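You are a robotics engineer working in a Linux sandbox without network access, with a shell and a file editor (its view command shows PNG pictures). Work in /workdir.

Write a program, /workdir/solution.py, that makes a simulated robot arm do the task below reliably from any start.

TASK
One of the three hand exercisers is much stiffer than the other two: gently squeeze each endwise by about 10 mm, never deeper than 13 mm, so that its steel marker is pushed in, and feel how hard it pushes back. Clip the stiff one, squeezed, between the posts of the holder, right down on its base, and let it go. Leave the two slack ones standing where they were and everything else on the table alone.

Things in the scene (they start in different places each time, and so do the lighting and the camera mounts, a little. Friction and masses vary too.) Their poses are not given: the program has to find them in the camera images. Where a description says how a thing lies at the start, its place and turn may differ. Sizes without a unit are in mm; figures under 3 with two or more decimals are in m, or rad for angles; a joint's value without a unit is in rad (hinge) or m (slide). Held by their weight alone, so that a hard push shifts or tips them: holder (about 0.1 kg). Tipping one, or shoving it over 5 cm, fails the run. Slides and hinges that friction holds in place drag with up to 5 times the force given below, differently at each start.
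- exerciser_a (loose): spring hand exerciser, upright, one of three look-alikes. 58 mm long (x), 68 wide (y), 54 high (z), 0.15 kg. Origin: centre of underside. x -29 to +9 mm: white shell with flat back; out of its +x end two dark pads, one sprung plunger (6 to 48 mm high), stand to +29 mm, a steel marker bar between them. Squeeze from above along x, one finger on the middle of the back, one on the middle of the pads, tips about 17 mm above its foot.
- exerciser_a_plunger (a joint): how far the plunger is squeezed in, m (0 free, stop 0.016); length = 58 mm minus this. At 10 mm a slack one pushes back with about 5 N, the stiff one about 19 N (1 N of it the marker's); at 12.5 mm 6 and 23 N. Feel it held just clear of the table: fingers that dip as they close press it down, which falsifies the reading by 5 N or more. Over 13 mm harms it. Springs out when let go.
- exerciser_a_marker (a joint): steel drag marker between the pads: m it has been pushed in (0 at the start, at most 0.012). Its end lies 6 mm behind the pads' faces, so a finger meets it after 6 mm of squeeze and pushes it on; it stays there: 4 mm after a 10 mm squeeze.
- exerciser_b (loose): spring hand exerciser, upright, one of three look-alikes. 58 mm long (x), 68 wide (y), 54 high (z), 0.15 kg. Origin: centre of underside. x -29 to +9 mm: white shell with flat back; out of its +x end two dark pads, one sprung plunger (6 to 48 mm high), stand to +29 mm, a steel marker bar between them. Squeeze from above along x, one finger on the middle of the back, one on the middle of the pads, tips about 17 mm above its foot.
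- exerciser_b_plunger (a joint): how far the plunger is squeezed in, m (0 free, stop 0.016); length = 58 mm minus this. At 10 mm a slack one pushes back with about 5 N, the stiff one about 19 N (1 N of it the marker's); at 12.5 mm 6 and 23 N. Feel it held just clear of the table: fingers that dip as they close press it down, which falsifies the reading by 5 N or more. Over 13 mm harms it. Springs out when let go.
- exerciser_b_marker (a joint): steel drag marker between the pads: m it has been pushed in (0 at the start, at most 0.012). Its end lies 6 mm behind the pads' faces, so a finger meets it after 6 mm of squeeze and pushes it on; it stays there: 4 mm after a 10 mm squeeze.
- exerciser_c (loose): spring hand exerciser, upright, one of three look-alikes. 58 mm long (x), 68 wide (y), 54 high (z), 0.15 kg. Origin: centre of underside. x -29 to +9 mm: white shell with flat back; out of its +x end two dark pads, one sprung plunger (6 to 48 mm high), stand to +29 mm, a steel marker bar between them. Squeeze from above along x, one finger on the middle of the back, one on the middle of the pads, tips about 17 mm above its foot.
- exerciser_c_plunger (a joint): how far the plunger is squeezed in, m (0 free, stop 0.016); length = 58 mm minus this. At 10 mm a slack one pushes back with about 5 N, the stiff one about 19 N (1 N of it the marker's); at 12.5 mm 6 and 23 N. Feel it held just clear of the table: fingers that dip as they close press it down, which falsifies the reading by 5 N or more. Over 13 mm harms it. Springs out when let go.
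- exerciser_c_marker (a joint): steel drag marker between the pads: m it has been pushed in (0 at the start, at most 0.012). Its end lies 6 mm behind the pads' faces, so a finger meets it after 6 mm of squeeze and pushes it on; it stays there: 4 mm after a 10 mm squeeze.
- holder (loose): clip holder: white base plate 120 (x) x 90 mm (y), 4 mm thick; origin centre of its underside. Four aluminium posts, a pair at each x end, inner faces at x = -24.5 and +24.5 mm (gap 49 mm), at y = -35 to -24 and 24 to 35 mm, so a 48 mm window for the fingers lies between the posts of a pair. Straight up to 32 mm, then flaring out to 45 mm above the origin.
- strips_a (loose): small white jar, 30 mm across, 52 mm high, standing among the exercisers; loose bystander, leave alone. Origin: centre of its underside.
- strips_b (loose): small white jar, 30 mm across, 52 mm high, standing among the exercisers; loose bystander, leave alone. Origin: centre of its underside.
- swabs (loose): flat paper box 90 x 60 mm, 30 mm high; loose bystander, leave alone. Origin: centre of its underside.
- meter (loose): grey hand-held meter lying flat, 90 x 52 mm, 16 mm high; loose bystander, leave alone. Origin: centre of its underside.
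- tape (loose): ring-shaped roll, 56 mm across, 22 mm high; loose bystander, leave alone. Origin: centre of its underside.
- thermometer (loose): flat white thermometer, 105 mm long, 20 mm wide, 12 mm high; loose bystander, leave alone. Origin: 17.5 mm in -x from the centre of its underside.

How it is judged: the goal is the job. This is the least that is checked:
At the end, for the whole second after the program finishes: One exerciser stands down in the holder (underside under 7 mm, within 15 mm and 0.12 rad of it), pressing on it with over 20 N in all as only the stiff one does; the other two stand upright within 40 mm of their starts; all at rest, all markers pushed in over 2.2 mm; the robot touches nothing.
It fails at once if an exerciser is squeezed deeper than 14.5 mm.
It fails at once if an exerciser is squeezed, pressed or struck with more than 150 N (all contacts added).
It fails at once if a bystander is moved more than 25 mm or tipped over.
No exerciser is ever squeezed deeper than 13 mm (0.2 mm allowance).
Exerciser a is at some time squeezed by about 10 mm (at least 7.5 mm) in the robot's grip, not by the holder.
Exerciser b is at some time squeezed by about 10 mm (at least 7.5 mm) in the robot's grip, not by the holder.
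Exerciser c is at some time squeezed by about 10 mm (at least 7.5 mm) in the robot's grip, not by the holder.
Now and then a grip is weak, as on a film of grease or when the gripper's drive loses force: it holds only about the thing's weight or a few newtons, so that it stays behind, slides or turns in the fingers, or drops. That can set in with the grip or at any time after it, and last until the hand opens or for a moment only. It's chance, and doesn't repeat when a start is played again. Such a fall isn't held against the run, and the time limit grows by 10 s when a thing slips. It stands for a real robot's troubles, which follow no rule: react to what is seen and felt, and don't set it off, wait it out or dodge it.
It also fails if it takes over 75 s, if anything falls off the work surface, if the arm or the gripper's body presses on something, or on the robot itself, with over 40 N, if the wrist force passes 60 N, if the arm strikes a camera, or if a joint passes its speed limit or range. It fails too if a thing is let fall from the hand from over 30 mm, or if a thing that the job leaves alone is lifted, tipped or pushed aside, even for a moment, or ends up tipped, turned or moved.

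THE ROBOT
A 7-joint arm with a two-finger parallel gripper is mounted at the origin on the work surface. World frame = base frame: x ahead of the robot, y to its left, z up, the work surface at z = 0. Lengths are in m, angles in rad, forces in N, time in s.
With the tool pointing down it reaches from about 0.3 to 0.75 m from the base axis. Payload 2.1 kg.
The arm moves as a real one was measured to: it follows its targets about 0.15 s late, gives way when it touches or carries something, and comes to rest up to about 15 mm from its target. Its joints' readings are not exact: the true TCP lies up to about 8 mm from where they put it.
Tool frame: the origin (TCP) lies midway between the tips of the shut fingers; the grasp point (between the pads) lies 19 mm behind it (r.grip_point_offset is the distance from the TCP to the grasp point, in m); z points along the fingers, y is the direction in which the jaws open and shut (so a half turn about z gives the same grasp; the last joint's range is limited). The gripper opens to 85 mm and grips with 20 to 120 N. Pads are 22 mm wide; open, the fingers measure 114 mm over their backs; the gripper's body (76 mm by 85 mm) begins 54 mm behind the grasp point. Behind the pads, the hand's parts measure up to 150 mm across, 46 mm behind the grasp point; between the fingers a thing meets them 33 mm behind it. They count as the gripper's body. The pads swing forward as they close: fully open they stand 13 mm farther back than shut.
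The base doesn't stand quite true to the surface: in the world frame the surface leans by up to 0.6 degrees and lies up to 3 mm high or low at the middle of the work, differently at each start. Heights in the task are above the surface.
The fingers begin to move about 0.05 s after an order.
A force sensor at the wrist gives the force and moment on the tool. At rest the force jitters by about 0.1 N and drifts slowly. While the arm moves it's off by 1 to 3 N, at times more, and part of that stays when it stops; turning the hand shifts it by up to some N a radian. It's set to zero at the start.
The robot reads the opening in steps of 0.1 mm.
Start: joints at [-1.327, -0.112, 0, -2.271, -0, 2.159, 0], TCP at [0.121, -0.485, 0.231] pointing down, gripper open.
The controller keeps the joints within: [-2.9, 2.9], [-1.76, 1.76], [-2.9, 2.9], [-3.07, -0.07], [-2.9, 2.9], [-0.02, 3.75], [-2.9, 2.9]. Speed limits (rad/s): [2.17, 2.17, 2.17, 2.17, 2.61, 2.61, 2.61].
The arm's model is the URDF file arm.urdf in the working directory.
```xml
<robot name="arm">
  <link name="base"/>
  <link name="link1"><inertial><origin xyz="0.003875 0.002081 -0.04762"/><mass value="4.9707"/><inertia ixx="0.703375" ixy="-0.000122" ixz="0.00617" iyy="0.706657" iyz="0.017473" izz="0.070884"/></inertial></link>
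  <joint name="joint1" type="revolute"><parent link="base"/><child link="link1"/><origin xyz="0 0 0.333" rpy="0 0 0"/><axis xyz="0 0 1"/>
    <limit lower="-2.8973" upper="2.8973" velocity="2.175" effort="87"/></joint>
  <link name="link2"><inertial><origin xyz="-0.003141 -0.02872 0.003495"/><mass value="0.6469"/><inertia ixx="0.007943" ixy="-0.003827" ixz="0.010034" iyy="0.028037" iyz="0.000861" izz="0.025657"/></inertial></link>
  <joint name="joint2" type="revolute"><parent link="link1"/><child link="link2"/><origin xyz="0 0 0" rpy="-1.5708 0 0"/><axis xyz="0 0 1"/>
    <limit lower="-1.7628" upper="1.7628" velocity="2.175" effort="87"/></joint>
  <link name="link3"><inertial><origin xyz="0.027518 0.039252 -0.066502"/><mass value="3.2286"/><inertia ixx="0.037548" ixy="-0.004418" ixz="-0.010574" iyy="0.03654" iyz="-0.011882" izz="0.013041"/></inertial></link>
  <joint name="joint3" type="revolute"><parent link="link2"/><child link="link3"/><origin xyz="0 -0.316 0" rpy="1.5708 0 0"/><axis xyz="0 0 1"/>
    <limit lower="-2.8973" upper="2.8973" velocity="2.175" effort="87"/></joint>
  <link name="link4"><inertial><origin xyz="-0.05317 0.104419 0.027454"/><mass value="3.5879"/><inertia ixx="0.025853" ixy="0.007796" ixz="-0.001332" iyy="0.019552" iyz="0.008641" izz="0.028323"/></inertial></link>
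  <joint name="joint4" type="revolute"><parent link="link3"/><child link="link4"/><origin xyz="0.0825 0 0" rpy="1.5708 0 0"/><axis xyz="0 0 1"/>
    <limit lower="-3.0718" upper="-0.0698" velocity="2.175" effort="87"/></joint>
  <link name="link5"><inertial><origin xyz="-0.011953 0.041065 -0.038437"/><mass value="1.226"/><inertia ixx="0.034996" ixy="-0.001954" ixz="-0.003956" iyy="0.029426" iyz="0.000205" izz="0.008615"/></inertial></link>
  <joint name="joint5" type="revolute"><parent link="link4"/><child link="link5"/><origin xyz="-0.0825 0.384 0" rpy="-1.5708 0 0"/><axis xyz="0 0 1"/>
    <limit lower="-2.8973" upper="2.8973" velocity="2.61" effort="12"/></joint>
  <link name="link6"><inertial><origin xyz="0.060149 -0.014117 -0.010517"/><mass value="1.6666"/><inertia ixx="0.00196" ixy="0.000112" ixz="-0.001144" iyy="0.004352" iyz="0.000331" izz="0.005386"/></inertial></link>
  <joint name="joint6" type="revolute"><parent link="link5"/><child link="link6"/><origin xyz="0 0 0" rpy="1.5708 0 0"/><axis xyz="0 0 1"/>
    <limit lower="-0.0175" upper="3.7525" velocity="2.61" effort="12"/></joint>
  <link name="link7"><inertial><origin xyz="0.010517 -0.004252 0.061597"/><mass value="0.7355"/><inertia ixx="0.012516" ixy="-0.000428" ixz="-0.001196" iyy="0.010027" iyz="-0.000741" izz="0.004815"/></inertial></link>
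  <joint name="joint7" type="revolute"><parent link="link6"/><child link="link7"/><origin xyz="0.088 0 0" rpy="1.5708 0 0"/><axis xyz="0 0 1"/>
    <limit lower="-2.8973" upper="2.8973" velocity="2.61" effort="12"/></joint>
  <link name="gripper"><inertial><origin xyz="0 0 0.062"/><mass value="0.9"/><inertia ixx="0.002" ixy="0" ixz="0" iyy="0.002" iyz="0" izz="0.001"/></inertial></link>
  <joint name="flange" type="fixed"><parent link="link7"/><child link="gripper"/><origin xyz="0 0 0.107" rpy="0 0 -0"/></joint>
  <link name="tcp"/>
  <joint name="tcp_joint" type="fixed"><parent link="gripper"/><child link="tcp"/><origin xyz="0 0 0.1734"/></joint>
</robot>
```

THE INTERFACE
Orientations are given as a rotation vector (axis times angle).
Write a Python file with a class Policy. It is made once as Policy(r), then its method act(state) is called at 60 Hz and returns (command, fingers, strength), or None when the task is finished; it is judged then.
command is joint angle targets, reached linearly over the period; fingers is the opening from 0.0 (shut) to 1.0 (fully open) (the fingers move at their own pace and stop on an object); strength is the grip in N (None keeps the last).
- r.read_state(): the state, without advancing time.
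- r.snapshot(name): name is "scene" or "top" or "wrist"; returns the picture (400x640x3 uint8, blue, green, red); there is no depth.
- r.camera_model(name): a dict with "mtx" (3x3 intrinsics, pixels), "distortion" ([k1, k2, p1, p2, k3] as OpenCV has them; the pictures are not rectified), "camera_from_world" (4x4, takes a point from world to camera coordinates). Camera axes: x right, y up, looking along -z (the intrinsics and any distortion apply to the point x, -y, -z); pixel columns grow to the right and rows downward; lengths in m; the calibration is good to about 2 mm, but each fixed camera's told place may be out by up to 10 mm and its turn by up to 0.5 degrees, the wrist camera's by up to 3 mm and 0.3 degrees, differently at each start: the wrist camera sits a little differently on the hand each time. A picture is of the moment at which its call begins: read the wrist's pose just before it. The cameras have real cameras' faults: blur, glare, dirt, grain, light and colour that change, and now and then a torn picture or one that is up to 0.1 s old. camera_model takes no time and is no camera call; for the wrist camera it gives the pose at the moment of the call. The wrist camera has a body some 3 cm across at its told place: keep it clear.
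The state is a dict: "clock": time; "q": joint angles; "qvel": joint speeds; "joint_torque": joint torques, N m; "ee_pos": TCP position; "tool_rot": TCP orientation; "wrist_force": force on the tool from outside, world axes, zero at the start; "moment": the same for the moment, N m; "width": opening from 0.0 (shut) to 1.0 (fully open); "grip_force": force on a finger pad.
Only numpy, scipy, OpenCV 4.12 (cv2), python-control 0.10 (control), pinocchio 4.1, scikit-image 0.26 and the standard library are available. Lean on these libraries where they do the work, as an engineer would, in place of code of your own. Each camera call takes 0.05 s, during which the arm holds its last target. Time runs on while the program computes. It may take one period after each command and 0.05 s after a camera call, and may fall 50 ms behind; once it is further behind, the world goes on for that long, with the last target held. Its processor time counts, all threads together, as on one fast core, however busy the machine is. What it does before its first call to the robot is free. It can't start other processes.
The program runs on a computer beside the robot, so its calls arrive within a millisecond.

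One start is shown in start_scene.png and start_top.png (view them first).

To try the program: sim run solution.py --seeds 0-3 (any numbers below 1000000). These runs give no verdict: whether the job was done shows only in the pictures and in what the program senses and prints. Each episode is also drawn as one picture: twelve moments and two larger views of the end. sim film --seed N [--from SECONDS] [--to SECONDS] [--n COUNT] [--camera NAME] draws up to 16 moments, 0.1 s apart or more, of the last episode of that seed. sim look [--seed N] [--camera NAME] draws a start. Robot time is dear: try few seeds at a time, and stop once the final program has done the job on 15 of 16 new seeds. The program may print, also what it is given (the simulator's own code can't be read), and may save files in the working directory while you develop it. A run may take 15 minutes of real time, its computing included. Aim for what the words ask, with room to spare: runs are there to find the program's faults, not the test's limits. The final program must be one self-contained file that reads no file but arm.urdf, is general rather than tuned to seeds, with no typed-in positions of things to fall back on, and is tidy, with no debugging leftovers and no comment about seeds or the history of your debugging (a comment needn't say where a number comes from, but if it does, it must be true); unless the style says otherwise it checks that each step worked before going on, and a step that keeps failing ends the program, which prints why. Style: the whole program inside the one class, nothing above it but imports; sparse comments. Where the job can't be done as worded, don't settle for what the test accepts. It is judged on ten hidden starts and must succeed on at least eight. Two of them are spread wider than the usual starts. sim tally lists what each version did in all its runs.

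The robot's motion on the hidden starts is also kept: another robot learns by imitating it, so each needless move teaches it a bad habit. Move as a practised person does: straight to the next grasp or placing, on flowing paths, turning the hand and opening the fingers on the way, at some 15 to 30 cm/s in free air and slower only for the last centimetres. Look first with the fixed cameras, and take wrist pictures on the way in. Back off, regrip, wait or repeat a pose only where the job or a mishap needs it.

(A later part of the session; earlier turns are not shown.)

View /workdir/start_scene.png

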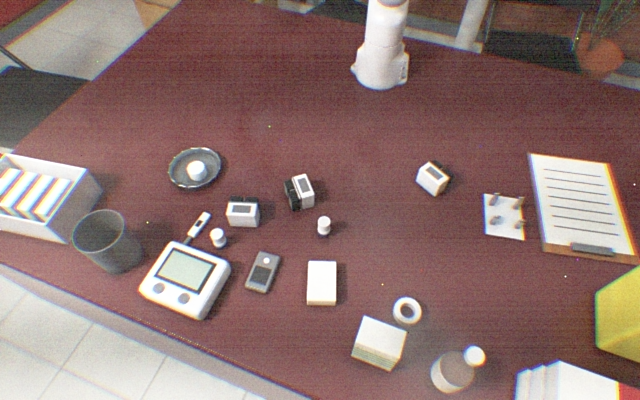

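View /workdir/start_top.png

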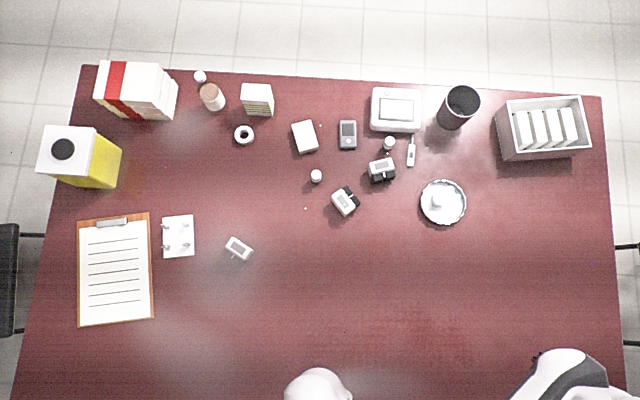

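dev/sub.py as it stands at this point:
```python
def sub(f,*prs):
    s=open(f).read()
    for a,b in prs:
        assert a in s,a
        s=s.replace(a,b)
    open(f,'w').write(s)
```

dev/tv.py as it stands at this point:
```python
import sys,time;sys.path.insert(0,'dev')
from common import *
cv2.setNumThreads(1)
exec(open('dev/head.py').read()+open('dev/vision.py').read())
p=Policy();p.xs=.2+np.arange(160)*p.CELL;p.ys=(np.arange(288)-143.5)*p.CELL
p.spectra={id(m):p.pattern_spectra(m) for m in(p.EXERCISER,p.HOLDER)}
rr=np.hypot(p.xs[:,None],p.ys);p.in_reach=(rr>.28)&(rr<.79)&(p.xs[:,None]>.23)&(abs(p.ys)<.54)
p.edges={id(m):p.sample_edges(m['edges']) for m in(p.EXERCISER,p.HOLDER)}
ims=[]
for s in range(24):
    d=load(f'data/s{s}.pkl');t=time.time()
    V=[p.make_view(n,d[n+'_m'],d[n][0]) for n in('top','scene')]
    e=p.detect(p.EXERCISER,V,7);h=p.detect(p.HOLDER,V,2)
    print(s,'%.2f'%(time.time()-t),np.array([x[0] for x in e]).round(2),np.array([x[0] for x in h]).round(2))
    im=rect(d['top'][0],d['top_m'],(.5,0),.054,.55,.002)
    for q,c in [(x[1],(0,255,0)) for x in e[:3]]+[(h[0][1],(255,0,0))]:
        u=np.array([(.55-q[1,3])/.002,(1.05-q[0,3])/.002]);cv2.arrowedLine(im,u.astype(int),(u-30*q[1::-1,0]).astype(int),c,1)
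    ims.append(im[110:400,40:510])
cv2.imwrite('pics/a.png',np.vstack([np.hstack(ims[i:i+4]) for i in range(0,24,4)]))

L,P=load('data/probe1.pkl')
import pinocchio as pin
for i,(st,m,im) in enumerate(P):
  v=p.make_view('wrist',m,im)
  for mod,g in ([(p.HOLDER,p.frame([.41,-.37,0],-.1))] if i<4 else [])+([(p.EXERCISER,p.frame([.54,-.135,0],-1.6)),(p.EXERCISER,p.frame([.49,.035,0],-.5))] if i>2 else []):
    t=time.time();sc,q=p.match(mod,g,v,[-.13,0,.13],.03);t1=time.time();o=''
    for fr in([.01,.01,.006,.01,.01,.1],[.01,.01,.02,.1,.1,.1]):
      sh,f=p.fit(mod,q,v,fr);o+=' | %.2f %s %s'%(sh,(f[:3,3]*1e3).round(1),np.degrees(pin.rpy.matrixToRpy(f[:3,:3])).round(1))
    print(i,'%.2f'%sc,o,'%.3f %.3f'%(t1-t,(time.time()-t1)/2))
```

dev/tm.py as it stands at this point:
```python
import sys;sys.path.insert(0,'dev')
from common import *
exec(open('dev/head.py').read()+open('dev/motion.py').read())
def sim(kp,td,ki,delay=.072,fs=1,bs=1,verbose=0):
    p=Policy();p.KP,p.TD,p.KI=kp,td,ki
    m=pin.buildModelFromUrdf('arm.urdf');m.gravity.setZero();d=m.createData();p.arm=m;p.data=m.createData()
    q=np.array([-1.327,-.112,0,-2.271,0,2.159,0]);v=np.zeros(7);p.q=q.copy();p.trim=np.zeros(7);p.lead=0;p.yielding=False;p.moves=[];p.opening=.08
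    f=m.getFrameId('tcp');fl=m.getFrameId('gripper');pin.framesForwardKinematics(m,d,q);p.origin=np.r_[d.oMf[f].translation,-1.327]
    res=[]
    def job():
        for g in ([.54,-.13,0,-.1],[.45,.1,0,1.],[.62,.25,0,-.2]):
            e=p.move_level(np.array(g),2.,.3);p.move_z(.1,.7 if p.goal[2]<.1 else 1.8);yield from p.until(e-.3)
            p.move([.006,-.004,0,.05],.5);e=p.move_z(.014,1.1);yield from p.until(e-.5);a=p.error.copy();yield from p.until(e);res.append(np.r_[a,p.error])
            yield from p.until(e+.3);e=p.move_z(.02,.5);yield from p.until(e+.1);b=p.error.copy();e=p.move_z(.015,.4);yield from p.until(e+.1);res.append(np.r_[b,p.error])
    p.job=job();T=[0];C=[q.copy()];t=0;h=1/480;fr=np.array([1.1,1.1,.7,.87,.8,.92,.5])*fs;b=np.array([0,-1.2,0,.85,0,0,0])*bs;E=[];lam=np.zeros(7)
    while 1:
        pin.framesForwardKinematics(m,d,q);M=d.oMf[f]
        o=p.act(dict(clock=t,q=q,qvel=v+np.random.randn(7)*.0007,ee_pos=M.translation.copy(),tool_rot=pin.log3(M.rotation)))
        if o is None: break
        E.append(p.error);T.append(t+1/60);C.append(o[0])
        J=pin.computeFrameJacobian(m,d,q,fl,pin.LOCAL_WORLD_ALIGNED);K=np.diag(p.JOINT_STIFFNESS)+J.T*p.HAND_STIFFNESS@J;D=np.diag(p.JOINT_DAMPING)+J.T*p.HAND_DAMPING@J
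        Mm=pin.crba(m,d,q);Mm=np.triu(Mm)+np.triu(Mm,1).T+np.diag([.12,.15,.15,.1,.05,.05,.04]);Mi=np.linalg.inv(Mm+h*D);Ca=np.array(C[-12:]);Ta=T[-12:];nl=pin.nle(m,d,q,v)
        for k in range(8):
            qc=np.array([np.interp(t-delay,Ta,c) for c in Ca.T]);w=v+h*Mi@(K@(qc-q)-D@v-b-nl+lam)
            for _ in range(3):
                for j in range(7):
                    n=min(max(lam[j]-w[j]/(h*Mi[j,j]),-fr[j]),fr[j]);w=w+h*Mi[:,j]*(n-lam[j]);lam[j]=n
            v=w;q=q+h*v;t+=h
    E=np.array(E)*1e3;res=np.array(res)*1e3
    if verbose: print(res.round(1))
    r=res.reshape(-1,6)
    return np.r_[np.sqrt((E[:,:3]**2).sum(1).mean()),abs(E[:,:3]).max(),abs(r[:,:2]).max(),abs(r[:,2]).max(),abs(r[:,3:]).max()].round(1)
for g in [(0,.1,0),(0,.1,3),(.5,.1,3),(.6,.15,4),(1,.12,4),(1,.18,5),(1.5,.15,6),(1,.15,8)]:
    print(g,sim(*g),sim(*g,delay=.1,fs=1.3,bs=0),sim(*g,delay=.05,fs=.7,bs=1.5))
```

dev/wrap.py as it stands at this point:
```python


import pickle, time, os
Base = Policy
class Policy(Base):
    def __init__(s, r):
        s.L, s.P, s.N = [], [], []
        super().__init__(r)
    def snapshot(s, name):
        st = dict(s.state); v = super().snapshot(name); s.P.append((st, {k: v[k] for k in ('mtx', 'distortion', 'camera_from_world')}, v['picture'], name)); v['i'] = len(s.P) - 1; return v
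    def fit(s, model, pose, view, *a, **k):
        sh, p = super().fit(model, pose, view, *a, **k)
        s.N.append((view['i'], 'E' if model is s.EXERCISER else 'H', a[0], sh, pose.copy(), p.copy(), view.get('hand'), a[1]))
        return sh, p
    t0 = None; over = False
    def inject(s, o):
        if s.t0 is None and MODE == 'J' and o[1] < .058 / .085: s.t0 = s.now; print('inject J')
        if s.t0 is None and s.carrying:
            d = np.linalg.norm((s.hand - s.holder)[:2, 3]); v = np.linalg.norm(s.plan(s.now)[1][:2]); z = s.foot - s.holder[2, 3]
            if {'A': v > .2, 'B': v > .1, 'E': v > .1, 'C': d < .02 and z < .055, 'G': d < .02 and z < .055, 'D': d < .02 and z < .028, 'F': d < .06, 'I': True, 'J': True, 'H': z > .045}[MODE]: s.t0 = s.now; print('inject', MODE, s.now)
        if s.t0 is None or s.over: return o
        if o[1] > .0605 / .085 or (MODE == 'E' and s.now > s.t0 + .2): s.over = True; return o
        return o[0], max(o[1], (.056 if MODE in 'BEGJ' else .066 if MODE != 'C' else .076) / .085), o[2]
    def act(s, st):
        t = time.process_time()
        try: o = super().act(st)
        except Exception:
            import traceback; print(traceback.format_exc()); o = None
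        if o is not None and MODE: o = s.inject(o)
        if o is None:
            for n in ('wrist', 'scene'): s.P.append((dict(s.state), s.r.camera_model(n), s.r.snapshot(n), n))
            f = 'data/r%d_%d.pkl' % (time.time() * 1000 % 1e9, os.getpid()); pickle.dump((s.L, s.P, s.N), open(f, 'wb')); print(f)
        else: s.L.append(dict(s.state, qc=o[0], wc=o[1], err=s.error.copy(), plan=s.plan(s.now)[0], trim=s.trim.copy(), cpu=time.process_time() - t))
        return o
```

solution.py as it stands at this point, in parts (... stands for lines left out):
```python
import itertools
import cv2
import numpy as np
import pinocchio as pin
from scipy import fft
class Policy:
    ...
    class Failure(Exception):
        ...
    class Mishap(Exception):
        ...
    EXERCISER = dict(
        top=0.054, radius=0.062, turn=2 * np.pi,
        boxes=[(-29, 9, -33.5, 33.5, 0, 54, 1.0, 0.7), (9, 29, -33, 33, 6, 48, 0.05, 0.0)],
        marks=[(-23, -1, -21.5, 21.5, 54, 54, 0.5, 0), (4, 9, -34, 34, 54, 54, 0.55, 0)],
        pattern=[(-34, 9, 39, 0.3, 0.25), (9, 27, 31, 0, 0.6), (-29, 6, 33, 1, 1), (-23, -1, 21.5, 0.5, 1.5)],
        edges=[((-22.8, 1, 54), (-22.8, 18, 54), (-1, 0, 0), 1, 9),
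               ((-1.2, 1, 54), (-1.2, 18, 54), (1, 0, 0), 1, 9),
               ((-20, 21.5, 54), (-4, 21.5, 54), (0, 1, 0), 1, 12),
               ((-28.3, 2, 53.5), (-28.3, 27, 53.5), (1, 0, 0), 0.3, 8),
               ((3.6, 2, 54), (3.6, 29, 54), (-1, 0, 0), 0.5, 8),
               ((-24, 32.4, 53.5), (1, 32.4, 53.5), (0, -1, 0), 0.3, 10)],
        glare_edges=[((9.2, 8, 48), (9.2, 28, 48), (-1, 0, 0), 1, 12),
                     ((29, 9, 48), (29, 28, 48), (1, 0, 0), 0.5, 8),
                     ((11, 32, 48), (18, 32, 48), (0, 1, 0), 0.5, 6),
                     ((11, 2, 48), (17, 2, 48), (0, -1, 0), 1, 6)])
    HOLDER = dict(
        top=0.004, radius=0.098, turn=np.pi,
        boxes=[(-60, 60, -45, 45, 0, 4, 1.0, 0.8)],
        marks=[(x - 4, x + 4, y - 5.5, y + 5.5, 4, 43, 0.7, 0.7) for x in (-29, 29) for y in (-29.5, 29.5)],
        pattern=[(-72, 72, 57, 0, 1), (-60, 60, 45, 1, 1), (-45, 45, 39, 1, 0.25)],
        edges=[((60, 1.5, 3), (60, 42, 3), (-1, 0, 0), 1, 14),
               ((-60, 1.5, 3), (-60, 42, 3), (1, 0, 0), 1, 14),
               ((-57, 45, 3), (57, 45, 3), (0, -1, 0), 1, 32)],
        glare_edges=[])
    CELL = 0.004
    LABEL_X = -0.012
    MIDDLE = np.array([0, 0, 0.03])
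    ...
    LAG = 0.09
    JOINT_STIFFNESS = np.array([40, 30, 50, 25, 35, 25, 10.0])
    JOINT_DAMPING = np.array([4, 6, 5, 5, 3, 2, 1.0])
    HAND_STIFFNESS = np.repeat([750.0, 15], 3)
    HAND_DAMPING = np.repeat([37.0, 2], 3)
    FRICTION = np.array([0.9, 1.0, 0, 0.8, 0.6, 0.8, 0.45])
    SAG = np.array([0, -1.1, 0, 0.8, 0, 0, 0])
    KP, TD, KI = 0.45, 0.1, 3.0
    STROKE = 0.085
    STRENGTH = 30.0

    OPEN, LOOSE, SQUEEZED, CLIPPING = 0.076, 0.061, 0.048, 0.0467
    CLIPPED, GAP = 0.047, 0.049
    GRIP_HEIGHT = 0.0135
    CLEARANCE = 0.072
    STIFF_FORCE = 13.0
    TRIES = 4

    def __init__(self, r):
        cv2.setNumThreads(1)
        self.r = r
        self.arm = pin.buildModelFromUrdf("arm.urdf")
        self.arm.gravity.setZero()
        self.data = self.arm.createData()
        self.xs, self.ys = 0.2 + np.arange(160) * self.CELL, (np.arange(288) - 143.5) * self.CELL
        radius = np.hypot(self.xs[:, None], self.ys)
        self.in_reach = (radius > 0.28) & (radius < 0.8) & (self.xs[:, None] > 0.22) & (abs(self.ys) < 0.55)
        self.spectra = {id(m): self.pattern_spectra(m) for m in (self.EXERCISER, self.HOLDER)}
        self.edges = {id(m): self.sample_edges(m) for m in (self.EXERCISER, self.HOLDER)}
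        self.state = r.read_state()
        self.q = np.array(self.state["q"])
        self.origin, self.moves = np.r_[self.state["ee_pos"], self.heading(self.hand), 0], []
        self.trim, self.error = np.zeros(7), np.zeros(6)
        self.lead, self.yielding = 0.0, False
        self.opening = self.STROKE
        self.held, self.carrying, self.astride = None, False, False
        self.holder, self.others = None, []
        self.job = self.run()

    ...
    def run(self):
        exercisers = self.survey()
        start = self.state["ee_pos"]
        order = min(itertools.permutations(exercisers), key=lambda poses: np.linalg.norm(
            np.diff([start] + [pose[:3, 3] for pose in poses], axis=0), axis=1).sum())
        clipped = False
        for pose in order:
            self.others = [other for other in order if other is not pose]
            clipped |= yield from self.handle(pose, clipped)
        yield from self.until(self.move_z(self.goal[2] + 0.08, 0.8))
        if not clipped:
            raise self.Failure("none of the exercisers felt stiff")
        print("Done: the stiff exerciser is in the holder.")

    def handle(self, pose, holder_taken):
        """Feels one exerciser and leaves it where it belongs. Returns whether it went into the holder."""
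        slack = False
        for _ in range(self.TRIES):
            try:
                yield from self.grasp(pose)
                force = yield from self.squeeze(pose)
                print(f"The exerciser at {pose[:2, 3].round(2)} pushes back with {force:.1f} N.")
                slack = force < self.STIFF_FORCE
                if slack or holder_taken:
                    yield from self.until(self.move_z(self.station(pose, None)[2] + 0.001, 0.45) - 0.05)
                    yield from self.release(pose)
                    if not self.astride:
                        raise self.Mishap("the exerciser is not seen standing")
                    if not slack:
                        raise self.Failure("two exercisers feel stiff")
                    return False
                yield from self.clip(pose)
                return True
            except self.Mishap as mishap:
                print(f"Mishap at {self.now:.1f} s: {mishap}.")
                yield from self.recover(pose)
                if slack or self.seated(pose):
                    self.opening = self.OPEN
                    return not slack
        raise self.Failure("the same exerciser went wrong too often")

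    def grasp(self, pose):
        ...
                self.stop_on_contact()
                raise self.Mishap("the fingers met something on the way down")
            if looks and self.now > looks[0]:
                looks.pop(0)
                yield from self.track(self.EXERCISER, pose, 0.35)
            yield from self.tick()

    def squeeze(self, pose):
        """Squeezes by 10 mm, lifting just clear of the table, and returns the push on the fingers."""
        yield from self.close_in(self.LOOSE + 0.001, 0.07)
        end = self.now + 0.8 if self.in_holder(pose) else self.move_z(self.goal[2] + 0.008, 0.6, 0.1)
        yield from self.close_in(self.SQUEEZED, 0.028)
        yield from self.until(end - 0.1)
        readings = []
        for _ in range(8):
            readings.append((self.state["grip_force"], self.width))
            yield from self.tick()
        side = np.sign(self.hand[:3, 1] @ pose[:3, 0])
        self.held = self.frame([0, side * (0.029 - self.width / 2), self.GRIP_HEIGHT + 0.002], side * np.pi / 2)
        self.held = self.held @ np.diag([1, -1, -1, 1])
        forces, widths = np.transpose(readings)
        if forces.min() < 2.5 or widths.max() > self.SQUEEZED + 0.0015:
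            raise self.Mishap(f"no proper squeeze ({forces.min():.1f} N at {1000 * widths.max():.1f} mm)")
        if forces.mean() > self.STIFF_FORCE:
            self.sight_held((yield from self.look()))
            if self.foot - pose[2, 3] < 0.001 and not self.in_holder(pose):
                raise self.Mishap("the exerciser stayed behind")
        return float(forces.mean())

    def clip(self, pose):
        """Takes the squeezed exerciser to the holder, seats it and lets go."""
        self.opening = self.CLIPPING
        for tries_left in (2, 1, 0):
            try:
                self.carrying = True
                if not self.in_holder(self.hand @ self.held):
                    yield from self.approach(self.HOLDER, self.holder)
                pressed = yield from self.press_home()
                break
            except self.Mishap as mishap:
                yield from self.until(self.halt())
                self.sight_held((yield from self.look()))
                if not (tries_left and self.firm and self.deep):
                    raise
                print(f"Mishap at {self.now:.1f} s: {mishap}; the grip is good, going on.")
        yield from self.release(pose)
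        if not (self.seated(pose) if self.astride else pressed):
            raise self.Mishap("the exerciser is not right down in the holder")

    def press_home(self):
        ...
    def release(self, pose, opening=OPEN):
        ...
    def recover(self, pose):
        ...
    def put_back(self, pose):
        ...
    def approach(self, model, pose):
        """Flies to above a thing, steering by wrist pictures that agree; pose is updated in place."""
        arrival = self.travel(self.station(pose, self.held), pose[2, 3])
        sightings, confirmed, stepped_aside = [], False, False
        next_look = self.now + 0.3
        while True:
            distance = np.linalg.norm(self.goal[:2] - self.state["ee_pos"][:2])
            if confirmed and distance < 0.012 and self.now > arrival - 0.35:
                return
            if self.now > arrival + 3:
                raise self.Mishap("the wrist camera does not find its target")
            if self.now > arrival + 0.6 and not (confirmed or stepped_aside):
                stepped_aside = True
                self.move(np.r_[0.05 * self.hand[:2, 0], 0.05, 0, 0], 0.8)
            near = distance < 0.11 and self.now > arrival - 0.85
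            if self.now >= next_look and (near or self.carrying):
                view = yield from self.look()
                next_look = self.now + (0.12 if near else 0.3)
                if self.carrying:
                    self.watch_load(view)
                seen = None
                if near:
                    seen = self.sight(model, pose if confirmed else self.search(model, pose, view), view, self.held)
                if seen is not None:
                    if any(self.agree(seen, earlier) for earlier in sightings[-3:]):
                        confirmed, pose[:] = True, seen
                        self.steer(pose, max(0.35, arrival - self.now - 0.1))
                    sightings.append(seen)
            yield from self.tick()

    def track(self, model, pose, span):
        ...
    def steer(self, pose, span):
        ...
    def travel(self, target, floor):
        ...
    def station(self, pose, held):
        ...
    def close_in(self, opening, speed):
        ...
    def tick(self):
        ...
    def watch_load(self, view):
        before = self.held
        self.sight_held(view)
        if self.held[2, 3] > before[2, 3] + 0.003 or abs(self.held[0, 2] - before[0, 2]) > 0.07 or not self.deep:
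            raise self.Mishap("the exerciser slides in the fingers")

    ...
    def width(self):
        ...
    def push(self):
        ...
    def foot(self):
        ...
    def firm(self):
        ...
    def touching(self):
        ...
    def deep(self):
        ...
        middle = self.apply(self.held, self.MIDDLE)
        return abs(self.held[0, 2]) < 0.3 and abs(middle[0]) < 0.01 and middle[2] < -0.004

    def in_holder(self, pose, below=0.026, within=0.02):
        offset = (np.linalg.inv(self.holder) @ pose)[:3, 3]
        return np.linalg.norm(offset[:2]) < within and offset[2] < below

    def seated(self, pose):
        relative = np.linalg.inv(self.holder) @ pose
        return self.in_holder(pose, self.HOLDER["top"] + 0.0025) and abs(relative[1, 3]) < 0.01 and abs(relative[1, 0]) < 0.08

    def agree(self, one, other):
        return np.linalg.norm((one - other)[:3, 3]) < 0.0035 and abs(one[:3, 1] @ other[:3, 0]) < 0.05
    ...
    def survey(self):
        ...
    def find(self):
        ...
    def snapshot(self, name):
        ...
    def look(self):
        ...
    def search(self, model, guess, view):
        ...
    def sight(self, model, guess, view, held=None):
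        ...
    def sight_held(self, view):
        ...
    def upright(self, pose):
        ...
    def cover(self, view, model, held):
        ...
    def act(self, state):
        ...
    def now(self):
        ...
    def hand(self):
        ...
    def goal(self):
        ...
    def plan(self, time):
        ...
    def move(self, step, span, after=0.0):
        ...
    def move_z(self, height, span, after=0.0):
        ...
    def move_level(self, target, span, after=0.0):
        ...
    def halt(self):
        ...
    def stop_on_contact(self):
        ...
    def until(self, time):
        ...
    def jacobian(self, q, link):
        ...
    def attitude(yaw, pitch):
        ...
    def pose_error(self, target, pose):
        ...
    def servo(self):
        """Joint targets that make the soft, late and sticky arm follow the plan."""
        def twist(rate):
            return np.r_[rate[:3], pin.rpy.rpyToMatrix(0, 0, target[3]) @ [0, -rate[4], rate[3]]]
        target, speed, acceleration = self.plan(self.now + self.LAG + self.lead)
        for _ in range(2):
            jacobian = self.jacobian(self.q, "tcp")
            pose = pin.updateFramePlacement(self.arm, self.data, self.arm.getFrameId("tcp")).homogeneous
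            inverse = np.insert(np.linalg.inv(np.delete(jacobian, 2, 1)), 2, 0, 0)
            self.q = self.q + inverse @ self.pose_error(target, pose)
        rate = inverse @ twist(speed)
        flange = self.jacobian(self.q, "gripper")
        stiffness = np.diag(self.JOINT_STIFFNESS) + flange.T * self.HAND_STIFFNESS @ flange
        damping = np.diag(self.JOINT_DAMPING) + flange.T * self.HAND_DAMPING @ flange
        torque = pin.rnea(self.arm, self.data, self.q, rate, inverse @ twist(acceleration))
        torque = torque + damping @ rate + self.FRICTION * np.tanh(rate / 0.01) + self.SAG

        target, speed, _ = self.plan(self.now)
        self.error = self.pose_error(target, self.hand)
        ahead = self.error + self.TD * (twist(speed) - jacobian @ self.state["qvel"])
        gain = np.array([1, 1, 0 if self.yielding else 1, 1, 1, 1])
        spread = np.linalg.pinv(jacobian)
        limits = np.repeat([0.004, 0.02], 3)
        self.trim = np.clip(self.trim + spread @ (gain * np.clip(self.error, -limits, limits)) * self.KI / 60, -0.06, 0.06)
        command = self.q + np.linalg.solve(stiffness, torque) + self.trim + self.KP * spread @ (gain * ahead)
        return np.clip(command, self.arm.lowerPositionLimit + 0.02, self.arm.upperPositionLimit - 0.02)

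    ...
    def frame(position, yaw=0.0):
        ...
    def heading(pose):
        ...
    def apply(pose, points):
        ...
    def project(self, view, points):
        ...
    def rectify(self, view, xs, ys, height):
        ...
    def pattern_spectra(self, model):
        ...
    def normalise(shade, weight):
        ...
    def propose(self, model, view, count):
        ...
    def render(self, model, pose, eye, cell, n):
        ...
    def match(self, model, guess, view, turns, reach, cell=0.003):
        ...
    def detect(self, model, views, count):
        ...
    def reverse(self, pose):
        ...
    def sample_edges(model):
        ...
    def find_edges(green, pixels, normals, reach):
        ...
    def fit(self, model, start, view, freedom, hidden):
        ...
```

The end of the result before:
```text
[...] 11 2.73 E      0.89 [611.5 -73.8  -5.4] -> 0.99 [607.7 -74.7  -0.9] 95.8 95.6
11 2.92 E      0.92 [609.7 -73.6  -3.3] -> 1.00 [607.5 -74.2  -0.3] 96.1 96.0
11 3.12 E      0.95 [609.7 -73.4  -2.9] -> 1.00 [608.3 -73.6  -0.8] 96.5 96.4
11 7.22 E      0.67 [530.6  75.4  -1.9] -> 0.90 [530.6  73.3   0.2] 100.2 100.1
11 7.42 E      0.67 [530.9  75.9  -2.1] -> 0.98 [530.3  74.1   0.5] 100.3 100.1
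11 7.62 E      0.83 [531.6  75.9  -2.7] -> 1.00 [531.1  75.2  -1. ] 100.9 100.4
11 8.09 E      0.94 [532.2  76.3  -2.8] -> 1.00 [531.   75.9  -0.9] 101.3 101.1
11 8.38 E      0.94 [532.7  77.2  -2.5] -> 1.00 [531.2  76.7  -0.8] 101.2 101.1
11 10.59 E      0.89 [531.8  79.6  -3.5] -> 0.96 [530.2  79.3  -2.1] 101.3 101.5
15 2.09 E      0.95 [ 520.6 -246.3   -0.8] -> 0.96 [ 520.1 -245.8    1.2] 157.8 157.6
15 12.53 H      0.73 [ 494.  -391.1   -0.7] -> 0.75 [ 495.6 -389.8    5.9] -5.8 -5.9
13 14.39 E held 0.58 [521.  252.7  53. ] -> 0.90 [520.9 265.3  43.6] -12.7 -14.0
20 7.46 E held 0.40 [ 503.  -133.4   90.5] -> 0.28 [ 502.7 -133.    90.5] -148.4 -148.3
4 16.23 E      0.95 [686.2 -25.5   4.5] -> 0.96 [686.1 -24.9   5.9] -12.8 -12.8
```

```bash
cd /workdir; python3 - <<'E'
import sys;sys.path.insert(0,'dev')
from sub import sub
s=open('dev/task.py').read();a=s.index('        exercisers = self.survey()');b=s.index('        yield from self.until(self.move_z(self.goal[2] + 0.08')
s=s[:a]+'''        exercisers = self.survey()
        waiting, clipped = exercisers, False
        while waiting:
            pose, *waiting = min(itertools.permutations(waiting), key=self.tour_length)
            self.others = [other for other in exercisers if other is not pose]
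            clipped |= yield from self.handle(pose, clipped)
'''+s[b:]
open('dev/task.py','w').write(s)
sub('dev/head.py',('STIFF_FORCE = 13.0','STIFF_FORCE = 12.5'),('self.holder, self.others = None, []','self.holder, self.others, self.level = None, [], 0.0'),('self.trim, self.error = np.zeros(7), np.zeros(6)','self.trim = np.zeros(7)'))
sub('dev/motion.py',('self.error','error'))
sub('dev/wrap.py',('s.error.copy()','s.pose_error(s.plan(s.now)[0], s.hand)'))
sub('dev/task.py',
('''    def handle(self''','''    def tour_length(self, poses):
        stops = [self.goal[:2]] + [pose[:2, 3] for pose in poses]
        return np.linalg.norm(np.diff(stops, axis=0), axis=1).sum()

    def handle(self'''),
('''        slack = False
        for _ in range''','''        slack = False
        pose[2, 3] = self.level
        for attempt in range'''),
('''                force = yield from self.squeeze(pose)
''','''                if attempt == 0:
                    self.level = pose[2, 3]
                    if not holder_taken:
                        self.holder[2, 3] = self.level
                force = yield from self.squeeze(pose, attempt > 0)
'''),
('def squeeze(self, pose):','def squeeze(self, pose, regripped):'),
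('''        end = self.now + 0.8 if''','''        unloaded = self.push
        end = self.now + 0.8 if'''),('self.goal[2] + 0.008, 0.6','self.goal[2] + 0.009, 0.6'),
('''(self.state["grip_force"], self.width))''','''(self.state["grip_force"], self.width, unloaded - self.push))'''),
('forces, widths = np','forces, widths, weights = np'),
('''            if self.foot - pose[2, 3] < 0.001 and not self.in_holder(pose):''','''            lifted = self.foot - pose[2, 3] > 0.0015 or (regripped and weights.mean() > 0.8)
            if not (lifted or self.in_holder(pose)):'''),
('''        if not (self.seated(pose) if self.astride else pressed):''','''        if not (self.seated(pose, 0.005 if pressed else 0.0025) if self.astride else pressed):'''),
('def seated(self, pose):','def seated(self, pose, play=0.0025):'),
('''        return self.in_holder(pose, self.HOLDER["top"] + 0.0025) and abs(relative[1, 3]) < 0.01 and abs(relative[1, 0]) < 0.08''',
'''        square = abs(relative[1, 3]) < 0.01 and abs(relative[1, 0]) < 0.08
        return square and self.in_holder(pose, self.HOLDER["top"] + play)'''),
('before[2, 3] + 0.003','before[2, 3] + 0.004'),
('''                    seen = self.sight(model, pose if confirmed else self.search(model, pose, view), view, self.held)
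''','''                    guess = pose if confirmed else self.search(model, (sightings or [pose])[-1], view)
                    seen = self.sight(model, guess, view, self.held)
'''))
E
cat dev/head.py dev/task.py dev/motion.py dev/vision.py > solution.py; awk 'length>120{print FILENAME": "FNR": "length}' solution.py; sed -n 42,480p solution.py
```

```text
solution.py: 758: 121
solution.py: 782: 123
        edges=[((60, 1.5, 3), (60, 42, 3), (-1, 0, 0), 1, 14),
               ((-60, 1.5, 3), (-60, 42, 3), (1, 0, 0), 1, 14),
               ((-57, 45, 3), (57, 45, 3), (0, -1, 0), 1, 32)],
        glare_edges=[])
    CELL = 0.004
    LABEL_X = -0.012
    MIDDLE = np.array([0, 0, 0.03])

    # The arm's servo, fitted to its joint torques.
    LAG = 0.09
    JOINT_STIFFNESS = np.array([40, 30, 50, 25, 35, 25, 10.0])
    JOINT_DAMPING = np.array([4, 6, 5, 5, 3, 2, 1.0])
    HAND_STIFFNESS = np.repeat([750.0, 15], 3)
    HAND_DAMPING = np.repeat([37.0, 2], 3)
    FRICTION = np.array([0.9, 1.0, 0, 0.8, 0.6, 0.8, 0.45])
    SAG = np.array([0, -1.1, 0, 0.8, 0, 0, 0])
    KP, TD, KI = 0.45, 0.1, 3.0
    STROKE = 0.085
    STRENGTH = 30.0

    OPEN, LOOSE, SQUEEZED, CLIPPING = 0.076, 0.061, 0.048, 0.0467
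    CLIPPED, GAP = 0.047, 0.049
    GRIP_HEIGHT = 0.0135
    CLEARANCE = 0.072
    STIFF_FORCE = 12.5
    TRIES = 4

    def __init__(self, r):
        cv2.setNumThreads(1)
        self.r = r
        self.arm = pin.buildModelFromUrdf("arm.urdf")
        self.arm.gravity.setZero()
        self.data = self.arm.createData()
        self.xs, self.ys = 0.2 + np.arange(160) * self.CELL, (np.arange(288) - 143.5) * self.CELL
        radius = np.hypot(self.xs[:, None], self.ys)
        self.in_reach = (radius > 0.28) & (radius < 0.8) & (self.xs[:, None] > 0.22) & (abs(self.ys) < 0.55)
        self.spectra = {id(m): self.pattern_spectra(m) for m in (self.EXERCISER, self.HOLDER)}
        self.edges = {id(m): self.sample_edges(m) for m in (self.EXERCISER, self.HOLDER)}
        self.state = r.read_state()
        self.q = np.array(self.state["q"])
        self.origin, self.moves = np.r_[self.state["ee_pos"], self.heading(self.hand), 0], []
        self.trim = np.zeros(7)
        self.lead, self.yielding = 0.0, False
        self.opening = self.STROKE
        self.held, self.carrying, self.astride = None, False, False
        self.holder, self.others, self.level = None, [], 0.0
        self.job = self.run()

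    # ---------------------------------------------------------------- the job

    def run(self):
        exercisers = self.survey()
        waiting, clipped = exercisers, False
        while waiting:
            pose, *waiting = min(itertools.permutations(waiting), key=self.tour_length)
            self.others = [other for other in exercisers if other is not pose]
            clipped |= yield from self.handle(pose, clipped)
        yield from self.until(self.move_z(self.goal[2] + 0.08, 0.8))
        if not clipped:
            raise self.Failure("none of the exercisers felt stiff")
        print("Done: the stiff exerciser is in the holder.")

    def tour_length(self, poses):
        stops = [self.goal[:2]] + [pose[:2, 3] for pose in poses]
        return np.linalg.norm(np.diff(stops, axis=0), axis=1).sum()

    def handle(self, pose, holder_taken):
        """Feels one exerciser and leaves it where it belongs. Returns whether it went into the holder."""
        slack = False
        pose[2, 3] = self.level
        for attempt in range(self.TRIES):
            try:
                yield from self.grasp(pose)
                if attempt == 0:
                    self.level = pose[2, 3]
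                    if not holder_taken:
                        self.holder[2, 3] = self.level
                force = yield from self.squeeze(pose, attempt > 0)
                print(f"The exerciser at {pose[:2, 3].round(2)} pushes back with {force:.1f} N.")
                slack = force < self.STIFF_FORCE
                if slack or holder_taken:
                    yield from self.until(self.move_z(self.station(pose, None)[2] + 0.001, 0.45) - 0.05)
                    yield from self.release(pose)
                    if not self.astride:
                        raise self.Mishap("the exerciser is not seen standing")
                    if not slack:
                        raise self.Failure("two exercisers feel stiff")
                    return False
                yield from self.clip(pose)
                return True
            except self.Mishap as mishap:
                print(f"Mishap at {self.now:.1f} s: {mishap}.")
                yield from self.recover(pose)
                if slack or self.seated(pose):
                    self.opening = self.OPEN
                    return not slack
        raise self.Failure("the same exerciser went wrong too often")

    def grasp(self, pose):
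        """Brings the open fingers down on either side of an exerciser."""
        step = self.station(pose, None) - self.goal
        if self.astride and np.linalg.norm(step[:2]) < 0.015 and abs(step[3]) < 0.2:
            yield from self.until(self.move(step, 0.4 + 10 * abs(step[2]) + 2 * abs(step[4])))
            return
        self.astride, self.opening = False, self.OPEN
        yield from self.approach(self.EXERCISER, pose)
        step = self.station(pose, None) - self.goal
        end = self.move(step, 0.5 - 6.5 * step[2])
        unloaded, looks = self.push, [end - 0.7, end - 0.42]
        while self.now < end - 0.1:
            if self.push - unloaded > 8:
                self.stop_on_contact()
                raise self.Mishap("the fingers met something on the way down")
            if looks and self.now > looks[0]:
                looks.pop(0)
                yield from self.track(self.EXERCISER, pose, 0.35)
            yield from self.tick()

    def squeeze(self, pose, regripped):
        """Squeezes by 10 mm, lifting just clear of the table, and returns the push on the fingers."""
        yield from self.close_in(self.LOOSE + 0.001, 0.07)
        unloaded = self.push
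        end = self.now + 0.8 if self.in_holder(pose) else self.move_z(self.goal[2] + 0.009, 0.6, 0.1)
        yield from self.close_in(self.SQUEEZED, 0.028)
        yield from self.until(end - 0.1)
        readings = []
        for _ in range(8):
            readings.append((self.state["grip_force"], self.width, unloaded - self.push))
            yield from self.tick()
        side = np.sign(self.hand[:3, 1] @ pose[:3, 0])
        self.held = self.frame([0, side * (0.029 - self.width / 2), self.GRIP_HEIGHT + 0.002], side * np.pi / 2)
        self.held = self.held @ np.diag([1, -1, -1, 1])
        forces, widths, weights = np.transpose(readings)
        if forces.min() < 2.5 or widths.max() > self.SQUEEZED + 0.0015:
            raise self.Mishap(f"no proper squeeze ({forces.min():.1f} N at {1000 * widths.max():.1f} mm)")
        if forces.mean() > self.STIFF_FORCE:
            self.sight_held((yield from self.look()))
            lifted = self.foot - pose[2, 3] > 0.0015 or (regripped and weights.mean() > 0.8)
            if not (lifted or self.in_holder(pose)):
                raise self.Mishap("the exerciser stayed behind")
        return float(forces.mean())

    def clip(self, pose):
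        """Takes the squeezed exerciser to the holder, seats it and lets go."""
        self.opening = self.CLIPPING
        for tries_left in (2, 1, 0):
            try:
                self.carrying = True
                if not self.in_holder(self.hand @ self.held):
                    yield from self.approach(self.HOLDER, self.holder)
                pressed = yield from self.press_home()
                break
            except self.Mishap as mishap:
                yield from self.until(self.halt())
                self.sight_held((yield from self.look()))
                if not (tries_left and self.firm and self.deep):
                    raise
                print(f"Mishap at {self.now:.1f} s: {mishap}; the grip is good, going on.")
        yield from self.release(pose)
        if not (self.seated(pose, 0.005 if pressed else 0.0025) if self.astride else pressed):
            raise self.Mishap("the exerciser is not right down in the holder")

    def press_home(self):
        """Lowers the held exerciser between the posts. Returns whether the base was felt where it should be."""
        seat = self.station(self.holder, self.held)[2]
        span = 0.5 + 16 * max(self.goal[2] - seat, 0)
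        self.move_z(seat + 0.003, span)
        end = self.move_z(seat - 0.009, 1.1, span - 0.55) + 0.3
        unloaded, looks = self.push, [self.now + 0.15, self.now + 0.35]
        while self.now < end:
            above, force = self.state["ee_pos"][2] - seat, self.push - unloaded
            if above > 0.024 and force > 7:
                self.stop_on_contact()
                raise self.Mishap("the exerciser met the posts")
            if force > (4 if above < 0.0015 else 18):
                break
            if looks and self.now > looks[0] and above > 0.045:
                looks.pop(0)
                yield from self.track(self.HOLDER, self.holder, 0.3)
            yield from self.tick()
        self.stop_on_contact()
        self.yielding = True
        return force > 4 and abs(above) < 0.003

    def release(self, pose, opening=OPEN):
        """Lets the spring out gently and notes in pose where the exerciser stands, if it is seen."""
        self.carrying = self.astride = False
        pose[:] = self.upright(self.hand @ self.held)
        if not self.in_holder(pose):
            pose[:] = pose @ self.frame([(self.width - 0.058) / 2, 0, 0])
        yield from self.close_in(self.LOOSE, 0.04)
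        self.held, self.opening, self.yielding = None, opening, False
        yield from self.until(self.now + 0.05)
        for _ in range(3):
            view = yield from self.look()
            seen = self.sight(self.EXERCISER, pose, view)
            if seen is not None:
                pose[:], self.astride = seen, True
                if self.in_holder(pose, within=0.035):
                    under = pose @ self.frame([(self.GAP - 0.058) / 2, 0, self.holder[2, 3] - pose[2, 3]])
                    holder = self.sight(self.HOLDER, under, view, np.linalg.inv(view["hand"]) @ seen)
                    self.holder = self.holder if holder is None else holder
                return

    def recover(self, pose):
        """Gets the hand open and empty, and pose up to date."""
        yield from self.until(self.halt())
        if self.held is not None:
            self.sight_held((yield from self.look()))
            over_posts = self.in_holder(self.hand @ self.held, 0.05)
            if self.touching and not over_posts:
                yield from self.put_back(pose)
            self.astride = self.touching or over_posts
            if self.astride:
                yield from self.release(pose, self.LOOSE)
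        if not self.astride:
            self.held, self.opening = None, self.OPEN
            yield from self.until(self.move([0, 0, 0.17 - self.goal[2], 0, -self.goal[4]], 1.1, 0.1))
            pose[:] = yield from self.find()

    def put_back(self, pose):
        """Lowers a badly held exerciser onto the spot it came from."""
        target = self.station(pose, self.held)
        near = np.linalg.norm((target - self.goal)[:2]) < 0.012
        end = self.move_level(target, 0.3) if near else self.travel(target, pose[2, 3])
        while self.now < end - 0.1 and self.touching:
            yield from self.tick()
        if self.touching:
            self.sight_held((yield from self.look()))
            drop = max(self.foot - pose[2, 3], 0)
            end, unloaded = self.move_z(self.state["ee_pos"][2] - drop, 0.4 + 10 * drop), self.push
            while self.now < end and self.touching:
                if self.push - unloaded > 6:
                    self.stop_on_contact()
                    break
                yield from self.tick()
        yield from self.until(self.halt())

    def approach(self, model, pose):
        """Flies to above a thing, steering by wrist pictures that agree; pose is updated in place."""
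        arrival = self.travel(self.station(pose, self.held), pose[2, 3])
        sightings, confirmed, stepped_aside = [], False, False
        next_look = self.now + 0.3
        while True:
            distance = np.linalg.norm(self.goal[:2] - self.state["ee_pos"][:2])
            if confirmed and distance < 0.012 and self.now > arrival - 0.35:
                return
            if self.now > arrival + 3:
                raise self.Mishap("the wrist camera does not find its target")
            if self.now > arrival + 0.6 and not (confirmed or stepped_aside):
                stepped_aside = True
                self.move(np.r_[0.05 * self.hand[:2, 0], 0.05, 0, 0], 0.8)
            near = distance < 0.11 and self.now > arrival - 0.85
            if self.now >= next_look and (near or self.carrying):
                view = yield from self.look()
                next_look = self.now + (0.12 if near else 0.3)
                if self.carrying:
                    self.watch_load(view)
                seen = None
                if near:
                    guess = pose if confirmed else self.search(model, (sightings or [pose])[-1], view)
                    seen = self.sight(model, guess, view, self.held)
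                if seen is not None:
                    if any(self.agree(seen, earlier) for earlier in sightings[-3:]):
                        confirmed, pose[:] = True, seen
                        self.steer(pose, max(0.35, arrival - self.now - 0.1))
                    sightings.append(seen)
            yield from self.tick()

    def track(self, model, pose, span):
        view = yield from self.look()
        if self.carrying:
            self.watch_load(view)
        seen = self.sight(model, pose, view, self.held)
        if seen is not None and self.agree(seen, pose):
            pose[:] = seen
            self.steer(pose, span)

    def steer(self, pose, span):
        target = self.station(pose, self.held)
        step = target - self.goal
        self.move_level(target, max(span, 0.25 + 12 * np.linalg.norm(step[:2]) + 2 * np.linalg.norm(step[3:])))

    def travel(self, target, floor):
        """Starts the flight to above a station, over everything on the table. Returns the time of arrival."""
        bearing = np.arctan2(target[1], target[0])
        wrist = np.arctan2(self.goal[1], self.goal[0]) - self.goal[3]
        yaws = [yaw for yaw in target[3] + np.pi * np.arange(-2, 3) if abs(bearing - yaw) < 2.45]
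        target = np.r_[target[:3], min(yaws, key=lambda yaw: abs(bearing - yaw - wrist)), target[4]]
        step = target - self.goal
        span = max(0.55 + np.linalg.norm(step[:2]) / 0.23, 0.3 + abs(bearing - target[3] - wrist) / 0.9)
        height = max(floor, 0) + self.CLEARANCE + (self.GRIP_HEIGHT if self.held is None else self.held[2, 3])
        if height > self.goal[2] + 0.01:
            self.move_z(height, 0.75)
            return self.move_level(target, span, 0.32 if self.held is None else 0.42)
        self.move_z(height, span)
        return self.move_level(target, span)

    def station(self, pose, held):
        """Where the hand grips the exerciser at pose or, given held, seats it level in the holder at pose."""
        wanted = self.heading(pose) + (np.pi / 2 if held is None else self.heading(held))
        yaw = wanted + np.pi * np.round((self.goal[3] - wanted) / np.pi)
        if held is None:
            middle = (self.GAP - 0.058) / 2 if self.in_holder(pose) else 0
            return np.r_[self.apply(pose, np.array([middle, 0, self.GRIP_HEIGHT])), yaw, 0]
        pitch = np.arcsin(held[0, 2]) * np.clip(abs(held[0, 2]) / 0.02 - 1, 0, 1)
        foot = self.attitude(yaw, pitch) @ self.apply(held, np.array([self.CLIPPED / 2 - 0.029, 0, 0]))
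        return np.r_[pose[:3, 3] + [0, 0, self.HOLDER["top"]] - foot, yaw, pitch]

    def close_in(self, opening, speed):
        for self.opening in np.linspace(self.opening, opening, 2 + int(60 * abs(opening - self.opening) / speed))[1:]:
            yield from self.tick()

    # ---------------------------------------------------------------- checks

    def tick(self):
        yield
        if self.carrying and not self.firm:
            raise self.Mishap("the grip gave way")

    def watch_load(self, view):
        before = self.held
        self.sight_held(view)
        if self.held[2, 3] > before[2, 3] + 0.004 or abs(self.held[0, 2] - before[0, 2]) > 0.07 or not self.deep:
            raise self.Mishap("the exerciser slides in the fingers")

    @property
    def width(self):
        return self.state["width"] * self.STROKE

    @property
    def push(self):
        return self.state["wrist_force"][2]

    @property
    def foot(self):
        return (self.hand @ self.held)[2, 3]

    @property
    def firm(self):
        return self.state["grip_force"] > self.STIFF_FORCE and self.width < self.SQUEEZED + 0.0015

    @property
    def touching(self):
        return self.state["grip_force"] > 0.3

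    @property
    def deep(self):
        """Whether the exerciser sits well enough in the fingers to be clipped."""
        middle = self.apply(self.held, self.MIDDLE)
        return abs(self.held[0, 2]) < 0.3 and abs(middle[0]) < 0.01 and middle[2] < -0.004

    def in_holder(self, pose, below=0.026, within=0.02):
        offset = (np.linalg.inv(self.holder) @ pose)[:3, 3]
        return np.linalg.norm(offset[:2]) < within and offset[2] < below

    def seated(self, pose, play=0.0025):
        relative = np.linalg.inv(self.holder) @ pose
        square = abs(relative[1, 3]) < 0.01 and abs(relative[1, 0]) < 0.08
        return square and self.in_holder(pose, self.HOLDER["top"] + play)

    def agree(self, one, other):
        return np.linalg.norm((one - other)[:3, 3]) < 0.0035 and abs(one[:3, 1] @ other[:3, 0]) < 0.05

    # ---------------------------------------------------------------- looking

    def survey(self):
        """Notes the holder's pose and returns the exercisers', taking new pictures while the view is poor."""
        best = (0, None, None)
        for _ in range(self.TRIES):
            views = [self.snapshot("top"), self.snapshot("scene")]
            exercisers = self.detect(self.EXERCISER, views, 7)[:3]
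            holders = self.detect(self.HOLDER, views, 3)
            score = min(exercisers[2][0], holders[0][0]) if len(exercisers) == 3 and holders else 0
            if score > best[0]:
                best = (score, holders[0][1], [pose for _, pose in exercisers])
            if score > 0.73:
                break
        self.state = self.r.read_state()
        score, self.holder, poses = best
        if score < 0.6:
            raise self.Failure("the fixed cameras do not show three exercisers and the holder")
        return poses

    def find(self):
        """Pose of the exerciser that left the hand: on the table, or caught in the holder."""
        for second in ("scene", "top", "scene"):
            view = yield from self.look()
            options = [self.match(self.EXERCISER, self.holder @ self.frame([0, 0, z], turn), view, [0], 0.03)
                       for z in (0.004, 0.02, 0.036) for turn in (0, np.pi)]
            options += self.detect(self.EXERCISER, [view, self.snapshot(second)], 7)
            self.state = self.r.read_state()
            for score, pose in sorted(options, key=lambda option: -option[0]):
                if score > 0.6 and all(np.linalg.norm((pose - other)[:2, 3]) > 0.04 for other in self.others):
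                    seen = self.sight(self.EXERCISER, self.search(self.EXERCISER, pose, view), view)
                    if seen is not None or score > 0.75:
                        return pose if seen is None else seen
        raise self.Failure("the exerciser is not standing anywhere in sight; it may have toppled")

    def snapshot(self, name):
        self.state = self.r.read_state()
        hand, camera = self.hand, self.r.camera_model(name)
        picture = self.r.snapshot(name)
        self.state = self.r.read_state()
        return dict(camera, picture=cv2.medianBlur(picture, 3) if name == "wrist" else picture, hand=hand,
                    eye=np.linalg.inv(camera["camera_from_world"])[:3, 3])

    def look(self):
        # The arm holds its target during the camera call, so that target is set half a call ahead.
        self.lead = 0.025
        yield
        self.lead = 0.0
        return self.snapshot("wrist")

    def search(self, model, guess, view):
        options = [self.match(model, guess, view, [-0.13, 0, 0.13], 0.033)]
        if model is self.EXERCISER:
            options.append(self.match(model, self.reverse(guess), view, [0], 0.033))
        return max(options, key=lambda option: option[0])[1]

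    def sight(self, model, guess, view, held=None):
        """Pose of a standing thing in a wrist picture, or None."""
        tilt = 0.008 if model is self.HOLDER else 0.02
        share, pose = self.fit(model, guess, view, [0.01, 0.01, 0.006, tilt, tilt, 0.1], self.cover(view, model, held))
        if share < 0.55:
            return None
        if model is self.HOLDER:
            return self.frame(pose[:3, 3], self.heading(pose))
        # In the holder the pads hardly show, but only one way round is it centred between the posts.
        pose = self.upright(pose)
        centred = min(pose, self.reverse(pose), key=lambda way: np.linalg.norm((way - self.holder)[:2, 3]))
        return centred if self.in_holder(centred, 0.05) else pose

    def sight_held(self, view):
        """Updates where the exerciser sits in the hand, if the picture shows it."""
        hidden = self.cover(view, self.EXERCISER, None)
        for slide in (0, 0.008, 0.016, 0.024):
            guess = view["hand"] @ self.frame([0, 0, slide]) @ self.held
            share, pose = self.fit(self.EXERCISER, guess, view, [0.01, 0.01, 0.01, 0.1, 0.003, 0.03], hidden)
```

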